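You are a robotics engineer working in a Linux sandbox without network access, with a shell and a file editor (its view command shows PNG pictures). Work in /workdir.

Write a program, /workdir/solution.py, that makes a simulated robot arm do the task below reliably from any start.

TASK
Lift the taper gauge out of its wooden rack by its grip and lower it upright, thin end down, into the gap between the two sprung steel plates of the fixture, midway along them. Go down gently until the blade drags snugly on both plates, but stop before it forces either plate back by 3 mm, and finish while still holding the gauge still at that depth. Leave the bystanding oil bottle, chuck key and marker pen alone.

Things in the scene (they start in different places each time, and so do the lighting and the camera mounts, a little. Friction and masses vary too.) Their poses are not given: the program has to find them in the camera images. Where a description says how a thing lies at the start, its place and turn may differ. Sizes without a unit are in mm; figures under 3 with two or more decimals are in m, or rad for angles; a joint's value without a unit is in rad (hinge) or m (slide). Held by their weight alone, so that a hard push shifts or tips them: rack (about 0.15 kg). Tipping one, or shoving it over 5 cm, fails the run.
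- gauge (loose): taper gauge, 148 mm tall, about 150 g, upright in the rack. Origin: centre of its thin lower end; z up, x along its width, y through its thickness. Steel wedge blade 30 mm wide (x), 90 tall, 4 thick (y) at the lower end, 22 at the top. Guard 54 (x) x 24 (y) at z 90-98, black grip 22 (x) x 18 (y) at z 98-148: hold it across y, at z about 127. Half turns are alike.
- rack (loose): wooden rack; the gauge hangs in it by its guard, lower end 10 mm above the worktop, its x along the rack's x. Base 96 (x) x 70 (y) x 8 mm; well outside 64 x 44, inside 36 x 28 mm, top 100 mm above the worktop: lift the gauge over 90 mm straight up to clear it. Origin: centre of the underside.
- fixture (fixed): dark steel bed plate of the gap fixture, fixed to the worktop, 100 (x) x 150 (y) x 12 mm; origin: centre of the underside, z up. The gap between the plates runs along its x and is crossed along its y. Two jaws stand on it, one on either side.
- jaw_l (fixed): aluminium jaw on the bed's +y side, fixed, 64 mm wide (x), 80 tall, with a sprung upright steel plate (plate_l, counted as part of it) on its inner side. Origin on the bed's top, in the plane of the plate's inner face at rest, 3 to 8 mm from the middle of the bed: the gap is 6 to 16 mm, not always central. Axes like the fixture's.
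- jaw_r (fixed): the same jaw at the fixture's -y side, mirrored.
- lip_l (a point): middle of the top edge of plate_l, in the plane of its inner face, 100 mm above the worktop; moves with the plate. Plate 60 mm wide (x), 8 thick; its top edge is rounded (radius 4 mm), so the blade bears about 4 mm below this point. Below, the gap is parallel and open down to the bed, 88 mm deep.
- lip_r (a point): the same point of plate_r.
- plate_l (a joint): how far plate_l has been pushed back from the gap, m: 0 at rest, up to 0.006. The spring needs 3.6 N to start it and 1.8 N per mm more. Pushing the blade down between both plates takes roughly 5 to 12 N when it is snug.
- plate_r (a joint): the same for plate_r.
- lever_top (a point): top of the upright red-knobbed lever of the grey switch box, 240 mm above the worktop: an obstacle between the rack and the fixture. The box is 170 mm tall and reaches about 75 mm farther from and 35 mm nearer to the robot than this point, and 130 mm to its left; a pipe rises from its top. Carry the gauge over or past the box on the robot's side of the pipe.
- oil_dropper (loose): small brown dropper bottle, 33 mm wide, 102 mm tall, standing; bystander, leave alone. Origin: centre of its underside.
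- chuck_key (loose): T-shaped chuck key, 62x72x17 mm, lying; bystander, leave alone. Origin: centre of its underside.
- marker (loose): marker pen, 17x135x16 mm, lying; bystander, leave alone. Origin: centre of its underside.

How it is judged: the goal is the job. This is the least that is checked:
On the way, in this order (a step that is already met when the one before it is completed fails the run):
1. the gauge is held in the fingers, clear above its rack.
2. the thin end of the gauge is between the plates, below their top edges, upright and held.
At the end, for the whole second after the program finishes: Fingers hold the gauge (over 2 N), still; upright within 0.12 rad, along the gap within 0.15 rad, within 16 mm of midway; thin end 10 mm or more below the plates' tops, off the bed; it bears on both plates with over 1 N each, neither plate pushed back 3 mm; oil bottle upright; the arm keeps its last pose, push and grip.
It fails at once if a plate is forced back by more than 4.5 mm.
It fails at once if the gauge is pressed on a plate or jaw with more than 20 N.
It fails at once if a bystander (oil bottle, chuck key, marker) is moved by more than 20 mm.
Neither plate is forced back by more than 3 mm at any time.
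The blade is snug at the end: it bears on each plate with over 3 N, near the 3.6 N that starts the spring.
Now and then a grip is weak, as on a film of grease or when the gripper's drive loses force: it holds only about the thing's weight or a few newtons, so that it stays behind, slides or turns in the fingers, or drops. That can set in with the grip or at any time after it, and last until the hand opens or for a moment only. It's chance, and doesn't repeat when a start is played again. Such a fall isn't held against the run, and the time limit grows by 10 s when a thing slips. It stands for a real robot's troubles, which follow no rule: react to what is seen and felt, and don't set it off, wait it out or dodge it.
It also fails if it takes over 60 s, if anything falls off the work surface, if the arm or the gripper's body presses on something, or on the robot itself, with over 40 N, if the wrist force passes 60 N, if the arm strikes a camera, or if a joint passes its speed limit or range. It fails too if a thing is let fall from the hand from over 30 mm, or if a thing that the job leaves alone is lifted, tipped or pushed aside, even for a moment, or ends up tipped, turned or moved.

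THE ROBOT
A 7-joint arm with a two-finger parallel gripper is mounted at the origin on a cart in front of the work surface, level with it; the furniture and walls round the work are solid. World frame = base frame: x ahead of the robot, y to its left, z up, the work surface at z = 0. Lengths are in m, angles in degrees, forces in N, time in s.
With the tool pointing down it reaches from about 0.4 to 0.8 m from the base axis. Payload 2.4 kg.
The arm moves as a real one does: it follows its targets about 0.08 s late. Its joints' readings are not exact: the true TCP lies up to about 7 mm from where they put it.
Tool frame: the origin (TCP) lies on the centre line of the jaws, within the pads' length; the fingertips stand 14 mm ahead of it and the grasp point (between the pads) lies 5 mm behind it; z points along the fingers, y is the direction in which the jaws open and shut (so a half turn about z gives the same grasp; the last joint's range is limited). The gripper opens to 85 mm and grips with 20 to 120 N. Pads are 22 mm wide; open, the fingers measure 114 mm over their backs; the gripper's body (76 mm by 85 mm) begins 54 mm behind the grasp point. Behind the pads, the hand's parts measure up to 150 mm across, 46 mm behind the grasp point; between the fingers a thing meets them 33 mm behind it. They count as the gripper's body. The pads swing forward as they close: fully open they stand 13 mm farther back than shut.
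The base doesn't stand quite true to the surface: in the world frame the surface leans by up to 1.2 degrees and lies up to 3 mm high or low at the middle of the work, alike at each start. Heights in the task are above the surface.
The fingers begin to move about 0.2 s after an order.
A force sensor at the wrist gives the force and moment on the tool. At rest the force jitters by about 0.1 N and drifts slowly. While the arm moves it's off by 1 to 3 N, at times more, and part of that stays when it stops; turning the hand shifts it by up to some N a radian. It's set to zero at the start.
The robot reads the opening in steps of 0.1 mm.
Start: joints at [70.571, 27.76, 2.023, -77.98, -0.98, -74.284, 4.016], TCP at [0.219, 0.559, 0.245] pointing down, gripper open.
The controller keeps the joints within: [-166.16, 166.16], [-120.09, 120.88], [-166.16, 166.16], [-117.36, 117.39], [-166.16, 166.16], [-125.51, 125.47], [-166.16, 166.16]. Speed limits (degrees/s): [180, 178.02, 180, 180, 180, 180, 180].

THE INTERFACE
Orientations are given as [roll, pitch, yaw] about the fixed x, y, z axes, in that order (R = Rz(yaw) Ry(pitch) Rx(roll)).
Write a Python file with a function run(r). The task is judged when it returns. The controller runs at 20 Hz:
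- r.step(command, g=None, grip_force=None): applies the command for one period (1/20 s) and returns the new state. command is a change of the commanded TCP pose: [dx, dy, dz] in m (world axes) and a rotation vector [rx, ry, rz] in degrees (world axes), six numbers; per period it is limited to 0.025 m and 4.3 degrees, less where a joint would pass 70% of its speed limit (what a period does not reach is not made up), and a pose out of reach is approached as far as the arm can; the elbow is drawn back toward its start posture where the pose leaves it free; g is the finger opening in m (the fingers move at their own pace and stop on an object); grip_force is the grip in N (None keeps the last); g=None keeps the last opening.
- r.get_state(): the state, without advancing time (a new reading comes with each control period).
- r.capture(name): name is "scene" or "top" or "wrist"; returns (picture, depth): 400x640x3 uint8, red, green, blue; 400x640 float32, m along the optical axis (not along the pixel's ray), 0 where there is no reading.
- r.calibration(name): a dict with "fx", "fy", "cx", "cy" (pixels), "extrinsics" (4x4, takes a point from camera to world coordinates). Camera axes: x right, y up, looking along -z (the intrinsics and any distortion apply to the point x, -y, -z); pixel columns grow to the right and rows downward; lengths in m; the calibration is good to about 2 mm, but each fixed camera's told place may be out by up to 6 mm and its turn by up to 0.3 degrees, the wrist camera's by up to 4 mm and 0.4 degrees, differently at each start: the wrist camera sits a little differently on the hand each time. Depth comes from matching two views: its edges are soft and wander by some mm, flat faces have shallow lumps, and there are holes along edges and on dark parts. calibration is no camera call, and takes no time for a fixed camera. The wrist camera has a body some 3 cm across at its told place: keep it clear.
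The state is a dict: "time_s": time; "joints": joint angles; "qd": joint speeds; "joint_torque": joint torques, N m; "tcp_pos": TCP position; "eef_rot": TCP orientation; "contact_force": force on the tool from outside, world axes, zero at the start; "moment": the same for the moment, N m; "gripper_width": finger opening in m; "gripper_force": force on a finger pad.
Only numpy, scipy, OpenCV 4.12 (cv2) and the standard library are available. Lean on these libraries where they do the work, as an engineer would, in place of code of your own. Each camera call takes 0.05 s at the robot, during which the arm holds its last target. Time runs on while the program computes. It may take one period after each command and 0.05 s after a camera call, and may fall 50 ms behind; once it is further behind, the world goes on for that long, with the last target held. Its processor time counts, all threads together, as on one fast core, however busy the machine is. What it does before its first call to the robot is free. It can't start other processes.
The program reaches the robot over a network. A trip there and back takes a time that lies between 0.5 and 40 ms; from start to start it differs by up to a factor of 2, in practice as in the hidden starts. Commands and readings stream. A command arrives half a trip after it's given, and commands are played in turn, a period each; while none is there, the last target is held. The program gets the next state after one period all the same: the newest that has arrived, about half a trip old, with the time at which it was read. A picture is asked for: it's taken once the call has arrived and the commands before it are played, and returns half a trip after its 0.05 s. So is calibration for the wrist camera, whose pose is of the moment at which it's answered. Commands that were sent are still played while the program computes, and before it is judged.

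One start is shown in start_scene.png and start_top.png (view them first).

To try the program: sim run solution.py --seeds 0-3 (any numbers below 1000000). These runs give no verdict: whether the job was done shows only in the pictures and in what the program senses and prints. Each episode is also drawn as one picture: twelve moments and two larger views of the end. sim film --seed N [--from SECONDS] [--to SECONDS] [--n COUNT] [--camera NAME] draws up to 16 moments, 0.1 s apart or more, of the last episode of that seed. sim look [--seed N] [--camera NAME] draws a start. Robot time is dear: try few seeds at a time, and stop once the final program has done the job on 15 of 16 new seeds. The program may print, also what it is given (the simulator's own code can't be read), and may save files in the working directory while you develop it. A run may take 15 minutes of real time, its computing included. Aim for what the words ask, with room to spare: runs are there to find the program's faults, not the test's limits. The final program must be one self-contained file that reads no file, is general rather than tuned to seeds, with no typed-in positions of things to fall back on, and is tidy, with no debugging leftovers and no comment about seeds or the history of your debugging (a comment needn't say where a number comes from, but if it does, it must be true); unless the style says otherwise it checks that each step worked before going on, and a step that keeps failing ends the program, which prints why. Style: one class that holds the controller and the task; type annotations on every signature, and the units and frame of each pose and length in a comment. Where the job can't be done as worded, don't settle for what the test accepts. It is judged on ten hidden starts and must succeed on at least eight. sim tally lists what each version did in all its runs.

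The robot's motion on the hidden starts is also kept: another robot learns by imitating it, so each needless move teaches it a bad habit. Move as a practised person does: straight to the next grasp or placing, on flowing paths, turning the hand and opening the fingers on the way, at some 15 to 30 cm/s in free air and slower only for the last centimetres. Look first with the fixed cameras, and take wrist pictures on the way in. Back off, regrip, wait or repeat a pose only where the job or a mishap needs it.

View /workdir/start_scene.png

View /workdir/start_top.png

```bash
cd /workdir; ls -la; sim --help; sim run --help; sim look --help; sim film --help; nproc; python3 -c "import cv2,scipy,matplotlib;print(1)"
```

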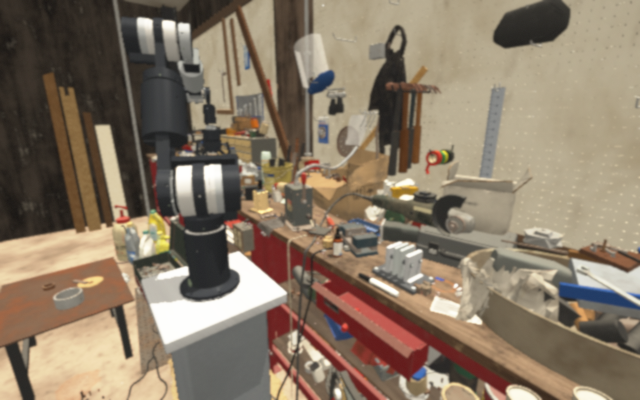

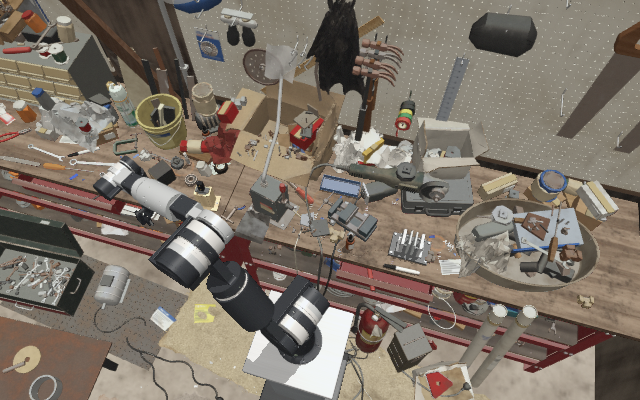

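```text
total 784
drwxr-xr-x  3 agent agent   4096 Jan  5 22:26 .
drwxr-xr-x 23 root  root    4096 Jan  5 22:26 ..
drwxr-xr-x  2 agent agent   4096 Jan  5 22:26 pics
-rw-r--r--  1 agent agent 338379 Jan  1  1970 start_scene.png
-rw-r--r--  1 agent agent 450540 Jan  1  1970 start_top.png
usage: sim [-h] {run,look,film,tally} ...

positional arguments:
  {run,look,film,tally}

options:
  -h, --help            show this help message and exit
usage: sim run [-h] [--seeds SEEDS] [--film] program

positional arguments:
  program

options:
  -h, --help     show this help message and exit
  --seeds SEEDS
  --film
usage: sim look [-h] [--seed SEED] [--camera CAMERA]

options:
  -h, --help       show this help message and exit
  --seed SEED
  --camera CAMERA
usage: sim film [-h] [--seed SEED] [--from START] [--to STOP] [--n N]
                [--camera CAMERA]

options:
  -h, --help       show this help message and exit
  --seed SEED
  --from START
  --to STOP
  --n N
  --camera CAMERA
4
Traceback (most recent call last):
  File "<string>", line 1, in <module>
    import cv2,scipy,matplotlib;print(1)
    ^^^^^^^^^^^^^^^^^^^^^^^^^^^
ModuleNotFoundError: No module named 'matplotlib'
```

```bash
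cd /workdir; mkdir -p d; cat > cap.py <<'E'
import numpy as np, pickle, time, os
def run(r):
    o={}
    o['s']=r.get_state()
    for n in ['scene','top','wrist']:
        o[n]=(r.capture(n),r.calibration(n))
        print(n,o[n][1], r.get_state()['time_s'])
    print(o['s'])
    pickle.dump(o,open('/workdir/d/cap_%d.pkl'%int(abs(o['top'][1]['extrinsics'][0][3])*1e7),'wb'))
E
sim run cap.py --seeds 0-3; ls d pics
```

```text
seed 0: ran (1.61 s)
  peaks (forces smoothed over 0.04 s; joint_speed as a share of its limit): {'wrist_N': 0.02, 'joint_speed': 0.0}
  printed:
    scene {'fx': 295.28259473589213, 'fy': 295.28259473589213, 'cx': 320.1487907675336, 'cy': 195.42956490958835, 'extrinsics': array([[ 0.79032711,  0.18050179, -0.58549309, -0.20266171],
           [-0.61157804,  0.17499432, -0.77158881, -0.80207653],
           [-0.03681519,  0.96788227,  0.24869369,  0.43580209],
           [ 0.        ,  0.        ,  0.        ,  1.        ]])} 0.075
    top {'fx': 471.3529837873392, 'fy': 471.3529837873392, 'cx': 317.4492873675295, 'cy': 201.4790216034214, 'extrinsics': array([[ 0.30274637,  0.82107527, -0.48392152, -0.36974688],
           [-0.95300392,  0.25476789, -0.1639416 , -0.19266162],
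           [-0.01132073,  0.51081183,  0.85961801,  1.66907383],
           [ 0.        ,  0.        ,  0.        ,  1.        ]])} 0.1667
    wrist {'fx': 443.9690815286855, 'fy': 443.9690815286855, 'cx': 325.4262040078047, 'cy': 202.99845441754263, 'extrinsics': array([[ 9.31052906e-01,  3.46024688e-01,  1.15790333e-01,
             2.64190373e-01],
           [-3.64884205e-01,  8.82887130e-01,  2.95583884e-01,
             6.28215175e-01],
           [ 4.95260954e-05, -3.17454298e-01,  9.48273571e-01,
             3.73140740e-01],
           [ 0.00000000e+00,  0.00000000e+00,  0.00000000e+00,
             1.00000000e+00]])} 0.2917
    {'time_s': 0.0, 'joints': array([ 70.57073142,  27.76091133,   2.02680691, -77.98272423,
            -0.97456674, -74.28382628,   4.0165974 ]), 'qd': array([-0.13171065, -0.06512375, -0.12886089,  0.02314484,  0.0744086 ,
            0.1556701 ,  0.00289981]), 'joint_torque': array([ 7.10229611e-02, -3.97217518e+01, -1.60427058e+00,  1.65307014e+01,
           -6.28356872e-01, -2.61892921e-02,  2.80887136e-02]), 'tcp_pos': array([0.21844858, 0.55877325, 0.24522045]), 'eef_rot': array([-1.79994926e+02,  1.08746924e-02,  6.86469078e+01]), 'contact_force': array([0., 0., 0.]), 'moment': array([-0.00405777, -0.00262471, -0.00610352]), 'gripper_force': 0.0, 'gripper_width': 0.085384}
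seed 1: ran (1.59 s)
  peaks (forces smoothed over 0.04 s; joint_speed as a share of its limit): {'wrist_N': 0.02, 'joint_speed': 0.0}
  printed:
    scene {'fx': 295.28259473589213, 'fy': 295.28259473589213, 'cx': 320.1487907675336, 'cy': 195.42956490958835, 'extrinsics': array([[ 0.78990195,  0.16149449, -0.59158637, -0.18650685],
           [-0.61317148,  0.1943174 , -0.76567714, -0.78373904],
           [-0.00869711,  0.96755376,  0.25251551,  0.43886611],
           [ 0.        ,  0.        ,  0.        ,  1.        ]])} 0.0667
    top {'fx': 471.3529837873392, 'fy': 471.3529837873392, 'cx': 317.4492873675295, 'cy': 201.4790216034214, 'extrinsics': array([[ 0.28340603,  0.83654149, -0.46891295, -0.36994474],
           [-0.95860977,  0.23316844, -0.16340071, -0.2032767 ],
           [-0.02735577,  0.49581328,  0.86799819,  1.66441293],
           [ 0.        ,  0.        ,  0.        ,  1.        ]])} 0.1583
    wrist {'fx': 443.9690815286855, 'fy': 443.9690815286855, 'cx': 325.4262040078047, 'cy': 202.99845441754263, 'extrinsics': array([[ 9.31052715e-01,  3.46025020e-01,  1.15790876e-01,
             2.64187934e-01],
           [-3.64884693e-01,  8.82886497e-01,  2.95585171e-01,
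             6.28216406e-01],
           [ 4.96641709e-05, -3.17455695e-01,  9.48273104e-01,
             3.73143926e-01],
           [ 0.00000000e+00,  0.00000000e+00,  0.00000000e+00,
             1.00000000e+00]])} 0.275
    {'time_s': 0.0, 'joints': array([ 70.57083927,  27.76101017,   2.02665651, -77.98283158,
            -0.97453628, -74.28354102,   4.01638424]), 'qd': array([-0.11173715, -0.01439822,  0.13173218,  0.14130707,  0.09155399,
            0.05199206,  0.04203154]), 'joint_torque': array([ 7.51215729e-02, -3.96912543e+01, -1.58960929e+00,  1.65670053e+01,
           -6.01190029e-01, -1.44760908e-02,  2.76112038e-02]), 'tcp_pos': array([0.21844883, 0.55877368, 0.24521878]), 'eef_rot': array([-1.79994957e+02,  1.07956772e-02,  6.86470892e+01]), 'contact_force': array([0., 0., 0.]), 'moment': array([ 0.00602302, -0.01378039,  0.00407707]), 'gripper_force': 0.0, 'gripper_width': 0.085384}
seed 2: ran (1.58 s)
  peaks (forces smoothed over 0.04 s; joint_speed as a share of its limit): {'wrist_N': 0.02, 'joint_speed': 0.0}
  printed:
    scene {'fx': 295.28259473589213, 'fy': 295.28259473589213, 'cx': 320.1487907675336, 'cy': 195.42956490958835, 'extrinsics': array([[ 0.79249556,  0.1585218 , -0.58891563, -0.20737527],
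           [-0.60987621,  0.20386618, -0.76582609, -0.80251814],
           [-0.00134015,  0.96607941,  0.25824171,  0.44436156],
           [ 0.        ,  0.        ,  0.        ,  1.        ]])} 0.0667
    top {'fx': 471.3529837873392, 'fy': 471.3529837873392, 'cx': 317.4492873675295, 'cy': 201.4790216034214, 'extrinsics': array([[ 0.2813703 ,  0.83236421, -0.47749406, -0.38383585],
           [-0.95913593,  0.22848374, -0.16689354, -0.21127639],
           [-0.02981658,  0.50494059,  0.86263896,  1.69307543],
           [ 0.        ,  0.        ,  0.        ,  1.        ]])} 0.15
    wrist {'fx': 443.9690815286855, 'fy': 443.9690815286855, 'cx': 325.4262040078047, 'cy': 202.99845441754263, 'extrinsics': array([[ 9.31052718e-01,  3.46024890e-01,  1.15791238e-01,
             2.64184875e-01],
           [-3.64884685e-01,  8.82886200e-01,  2.95586069e-01,
             6.28210965e-01],
           [ 4.96506057e-05, -3.17456662e-01,  9.48272780e-01,
             3.73149656e-01],
           [ 0.00000000e+00,  0.00000000e+00,  0.00000000e+00,
             1.00000000e+00]])} 0.2667
    {'time_s': 0.0, 'joints': array([ 70.57098443,  27.76101386,   2.02672587, -77.98273429,
            -0.97465361, -74.2834545 ,   4.01645611]), 'qd': array([ 0.0900225 ,  0.04009876,  0.06611368, -0.07643214,  0.07469263,
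           -0.01770147, -0.00018999]), 'joint_torque': array([ 7.04727734e-02, -3.97192476e+01, -1.63519031e+00,  1.65303687e+01,
           -6.20001739e-01, -2.41194658e-02, -4.89922374e-03]), 'tcp_pos': array([0.21844776, 0.55877549, 0.24521944]), 'eef_rot': array([-1.79995025e+02,  1.06092252e-02,  6.86472541e+01]), 'contact_force': array([0., 0., 0.]), 'moment': array([ 0.00151688,  0.00791364, -0.00431007]), 'gripper_force': 0.0, 'gripper_width': 0.085384}
seed 3: ran (1.61 s)
  peaks (forces smoothed over 0.04 s; joint_speed as a share of its limit): {'wrist_N': 0.02, 'joint_speed': 0.0}
  printed:
    scene {'fx': 295.28259473589213, 'fy': 295.28259473589213, 'cx': 320.1487907675336, 'cy': 195.42956490958835, 'extrinsics': array([[ 0.80532834,  0.1331856 , -0.57767453, -0.19784715],
           [-0.59246852,  0.21479418, -0.77643062, -0.79091447],
           [ 0.02067175,  0.96753556,  0.25188812,  0.44887189],
           [ 0.        ,  0.        ,  0.        ,  1.        ]])} 0.075
    top {'fx': 471.3529837873392, 'fy': 471.3529837873392, 'cx': 317.4492873675295, 'cy': 201.4790216034214, 'extrinsics': array([[ 0.3081894 ,  0.82664731, -0.47082218, -0.36855696],
           [-0.95115987,  0.25853126, -0.16869049, -0.21161921],
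           [-0.01772529,  0.49981578,  0.86595034,  1.6880725 ],
           [ 0.        ,  0.        ,  0.        ,  1.        ]])} 0.1667
    wrist {'fx': 443.9690815286855, 'fy': 443.9690815286855, 'cx': 325.4262040078047, 'cy': 202.99845441754263, 'extrinsics': array([[ 9.31052906e-01,  3.46024688e-01,  1.15790333e-01,
             2.64189054e-01],
           [-3.64884205e-01,  8.82887130e-01,  2.95583884e-01,
             6.28214386e-01],
           [ 4.95260954e-05, -3.17454298e-01,  9.48273571e-01,
             3.73143119e-01],
           [ 0.00000000e+00,  0.00000000e+00,  0.00000000e+00,
             1.00000000e+00]])} 0.2917
    {'time_s': 0.0, 'joints': array([ 70.57087983,  27.76099446,   2.02661816, -77.98274655,
            -0.97439113, -74.28359784,   4.01649012]), 'qd': array([ 0.01872542,  0.06705604, -0.04269582, -0.04463014,  0.00851842,
           -0.13479354, -0.01800212]), 'joint_torque': array([ 1.01435750e-01, -3.97062241e+01, -1.61926787e+00,  1.65025168e+01,
           -6.20794620e-01, -6.41791430e-03,  3.39761758e-02]), 'tcp_pos': array([0.21844816, 0.55877415, 0.24521944]), 'eef_rot': array([-1.79994833e+02,  1.07609298e-02,  6.86469492e+01]), 'contact_force': array([0., 0., 0.]), 'moment': array([-0.00400858, -0.00557265, -0.00852155]), 'gripper_force': 0.0, 'gripper_width': 0.085384}
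4 run
d:
cap_3685569.pkl
cap_3697468.pkl
cap_3699447.pkl
cap_3838358.pkl

pics:
```

```bash
cd /workdir; cat > v.py <<'E'
import numpy as np, pickle, glob, cv2
def cloud(d,c):
    v,u=np.mgrid[:400,:640]
    P=np.stack([(u-c['cx'])/c['fx']*d,-(v-c['cy'])/c['fy']*d,-d],-1)
    T=c['extrinsics']; return P@T[:3,:3].T+T[:3,3]
def hcol(z,lo=-0.02,hi=0.26):
    return cv2.applyColorMap(np.clip((z-lo)/(hi-lo)*255,0,255).astype(np.uint8),cv2.COLORMAP_TURBO)
def ortho(P,im,ok,x0=0.1,x1=0.9,y0=-0.7,y1=0.8,s=0.001,rad=2):
    p=P[ok];c=im[ok][:,::-1];m=(p[:,2]<0.26)&(p[:,2]>-0.03);p=p[m];c=c[m];o=np.argsort(p[:,2]);p=p[o];c=c[o]
    A=np.zeros((int((x1-x0)/s),int((y1-y0)/s),3),np.uint8);B=A.copy();h=hcol(p[:,2:3])[:,0]
    for q,cc,hh in zip(p,c,h):
        pt=(int((y1-q[1])/s),int((x1-q[0])/s))
        cv2.circle(A,pt,rad,cc.tolist(),-1);cv2.circle(B,pt,rad,hh.tolist(),-1)
    return A,B
if __name__=='__main__':
    fs=sorted(glob.glob('d/cap*'))
    W=[];TT=[]
    for i,f in enumerate(fs):
        o=pickle.load(open(f,'rb'))
        (im,d),c=o['wrist'];P=cloud(d,c);h=hcol(P[...,2]);h[d==0]=0;W.append(np.hstack([im[...,::-1],h]))
        row=[]
        for n,(a,b) in (('top',(150,150)),('scene',(165,190))):
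            (im,d),c=o[n];P=cloud(d,c);h=hcol(P[...,2]);h[d==0]=0
            row.append(cv2.resize(np.hstack([im[a:a+150,b:b+300,::-1],h[a:a+150,b:b+300]]),None,fx=3,fy=3,interpolation=cv2.INTER_CUBIC))
            A,B=ortho(P,im,d>0);cv2.imwrite(f'd/o_{n}{i}.png',np.vstack([A,B]))
        cv2.imwrite(f'd/z{i}.png',np.vstack(row))
    cv2.imwrite('d/w.png',np.vstack(W))
E
python3 v.py; ls pics
```

View /workdir/d/w.png

View /workdir/d/z0.png

View /workdir/d/o_top0.png

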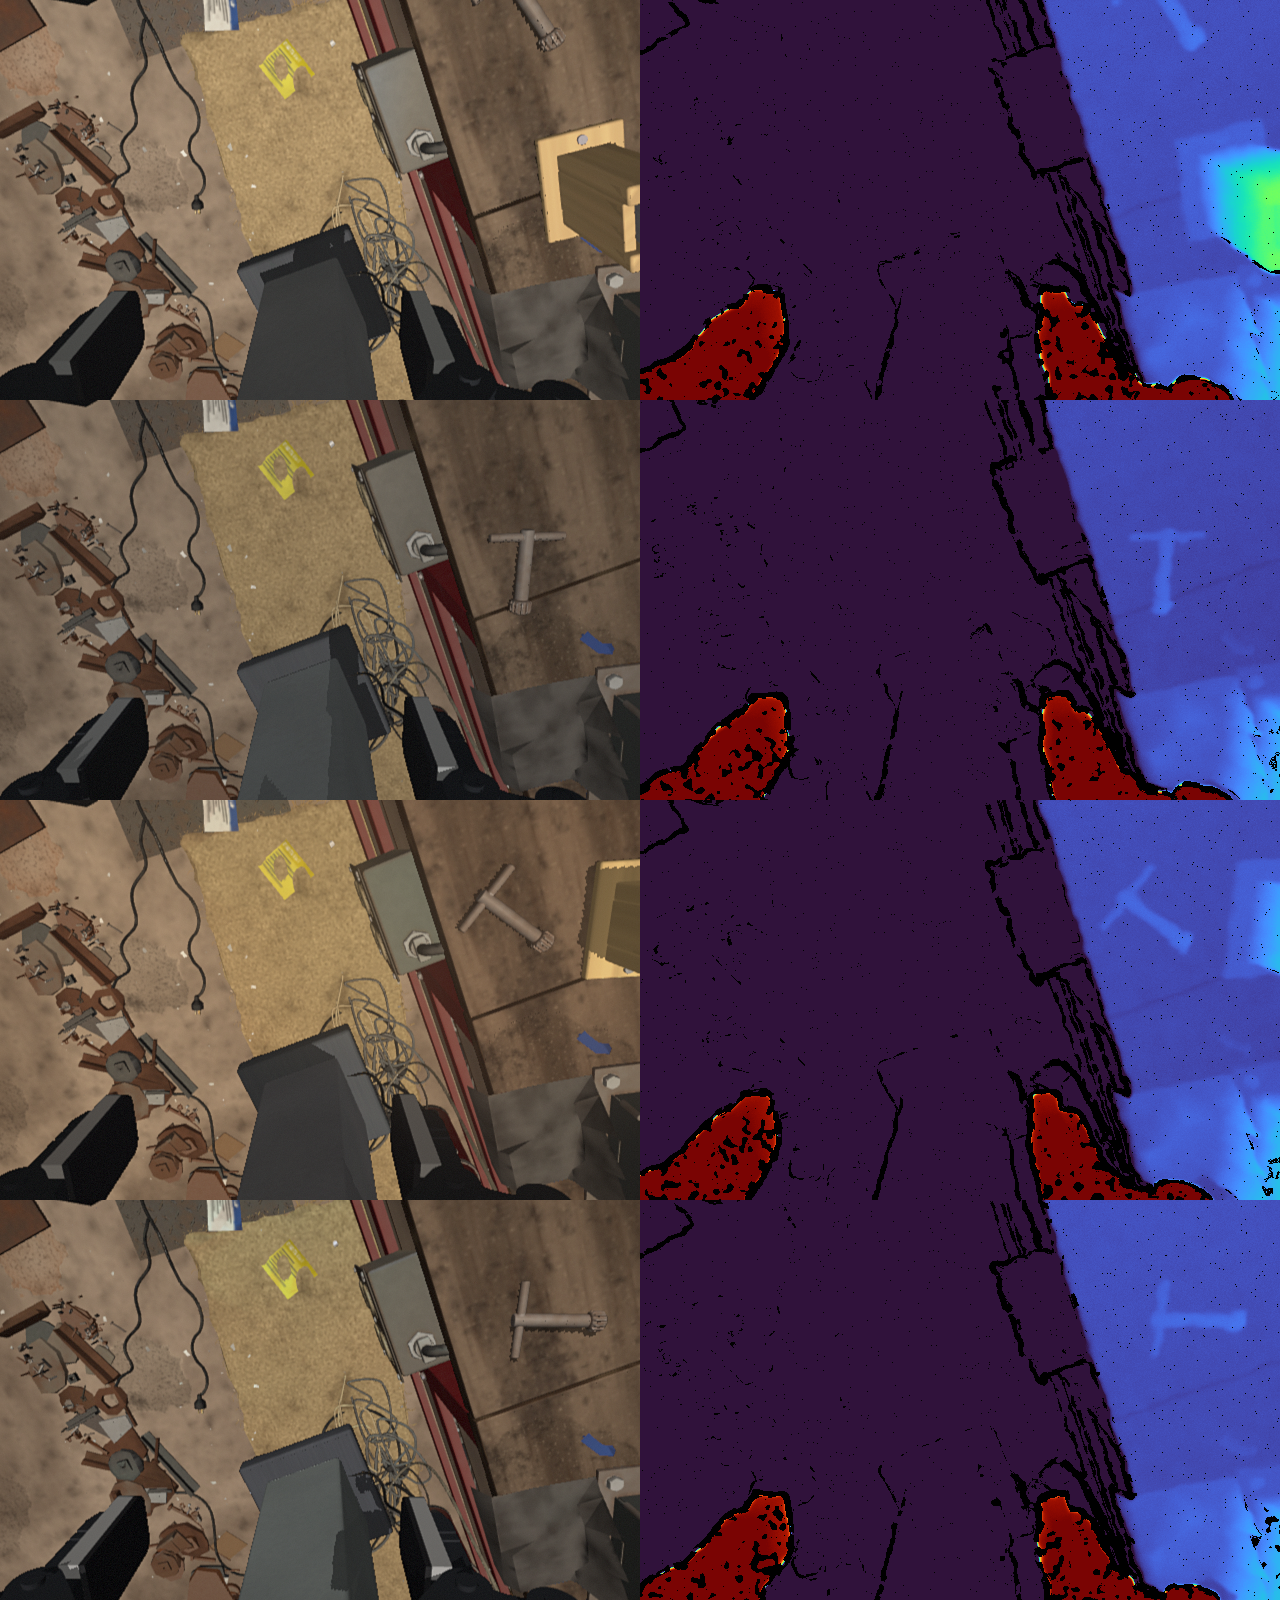

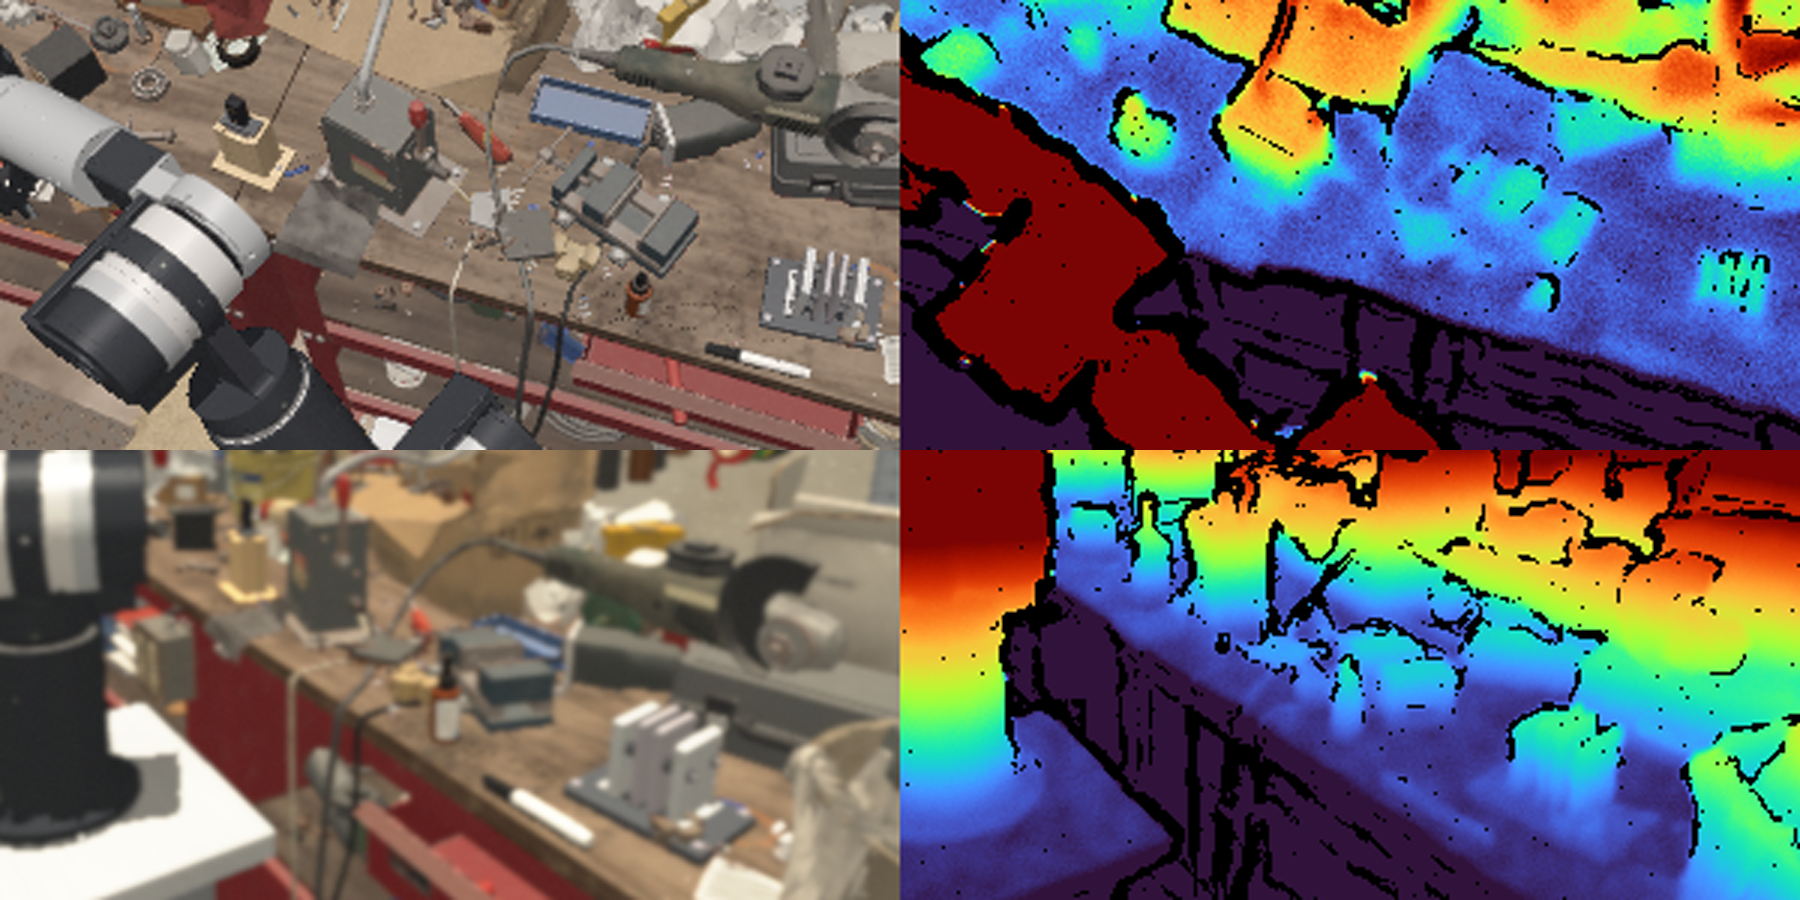

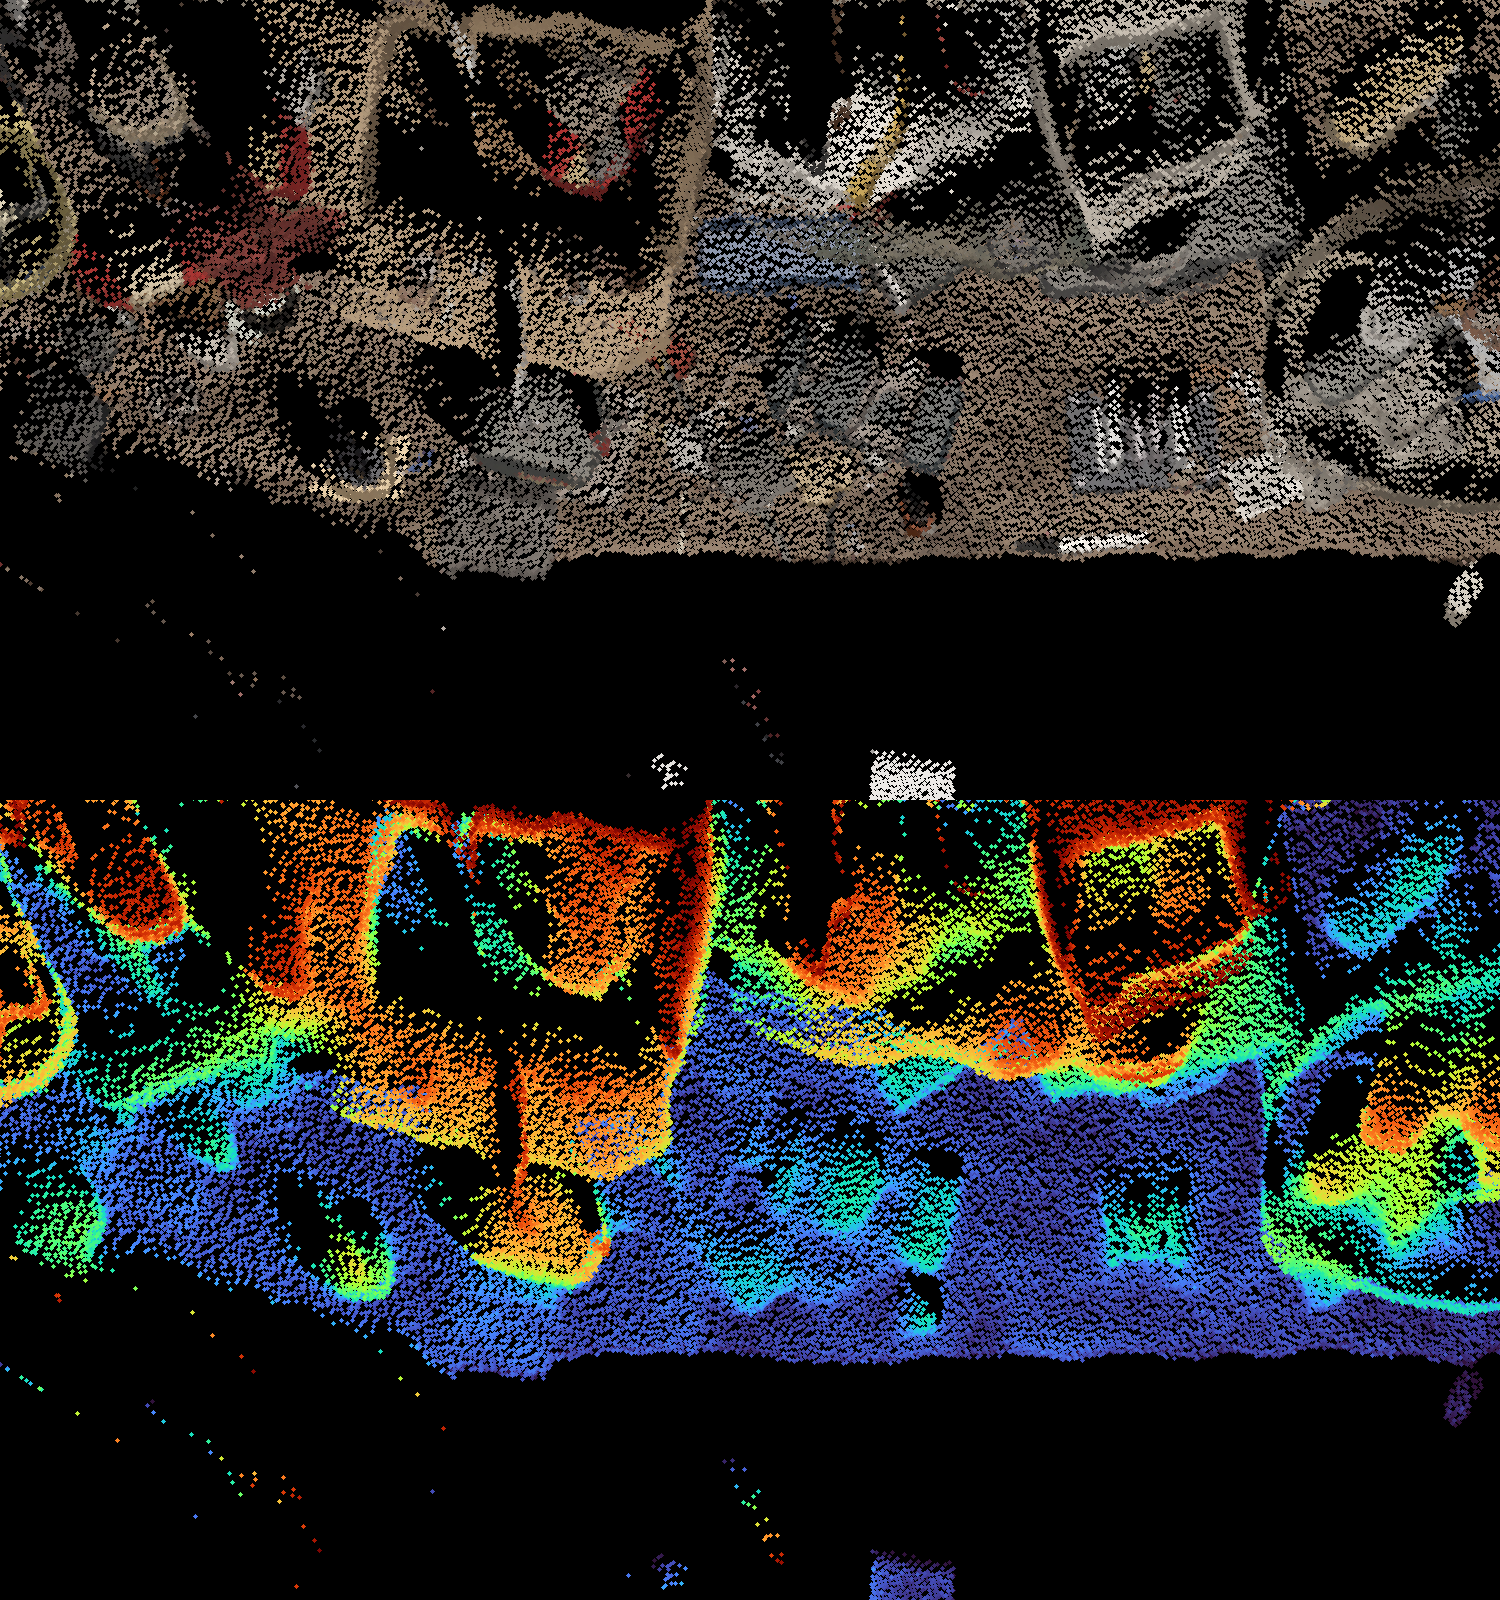

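```bash
cd /workdir; sim run cap.py --seeds 4-11 >/dev/null; cat > v2.py <<'E'
from v import *
fs=sorted(glob.glob('d/cap*'),key=__import__('os').path.getmtime)
def plane(im,c,z,x0,x1,y0,y1,s=0.001):
    X,Y=np.meshgrid(np.arange(x1,x0,-s),np.arange(y1,y0,-s),indexing='ij')
    P=np.stack([X,Y,X*0+z],-1);T=c['extrinsics'];Q=(P-T[:3,3])@T[:3,:3]
    u=c['cx']+c['fx']*Q[...,0]/-Q[...,2];v=c['cy']-c['fy']*Q[...,1]/-Q[...,2]
    return cv2.remap(im[...,::-1].copy(),u.astype('f4'),v.astype('f4'),cv2.INTER_CUBIC)
R=[]
for f in fs:
    o=pickle.load(open(f,'rb'));(im,d),c=o['top']
    R.append(np.hstack([plane(im,c,.1,.3,.65,.25,.65)[:350,:400],plane(im,c,.1,.3,.65,-.5,-.1)[:350,:400]]))
cv2.imwrite('d/all.png',np.vstack([np.hstack(R[i:i+2]) for i in range(0,12,2)]))
E
python3 v2.py; sim look --seed 1; ls pics
```

View /workdir/d/all.png

```text
picture: /workdir/pics/look_1.png
look_1.png
```

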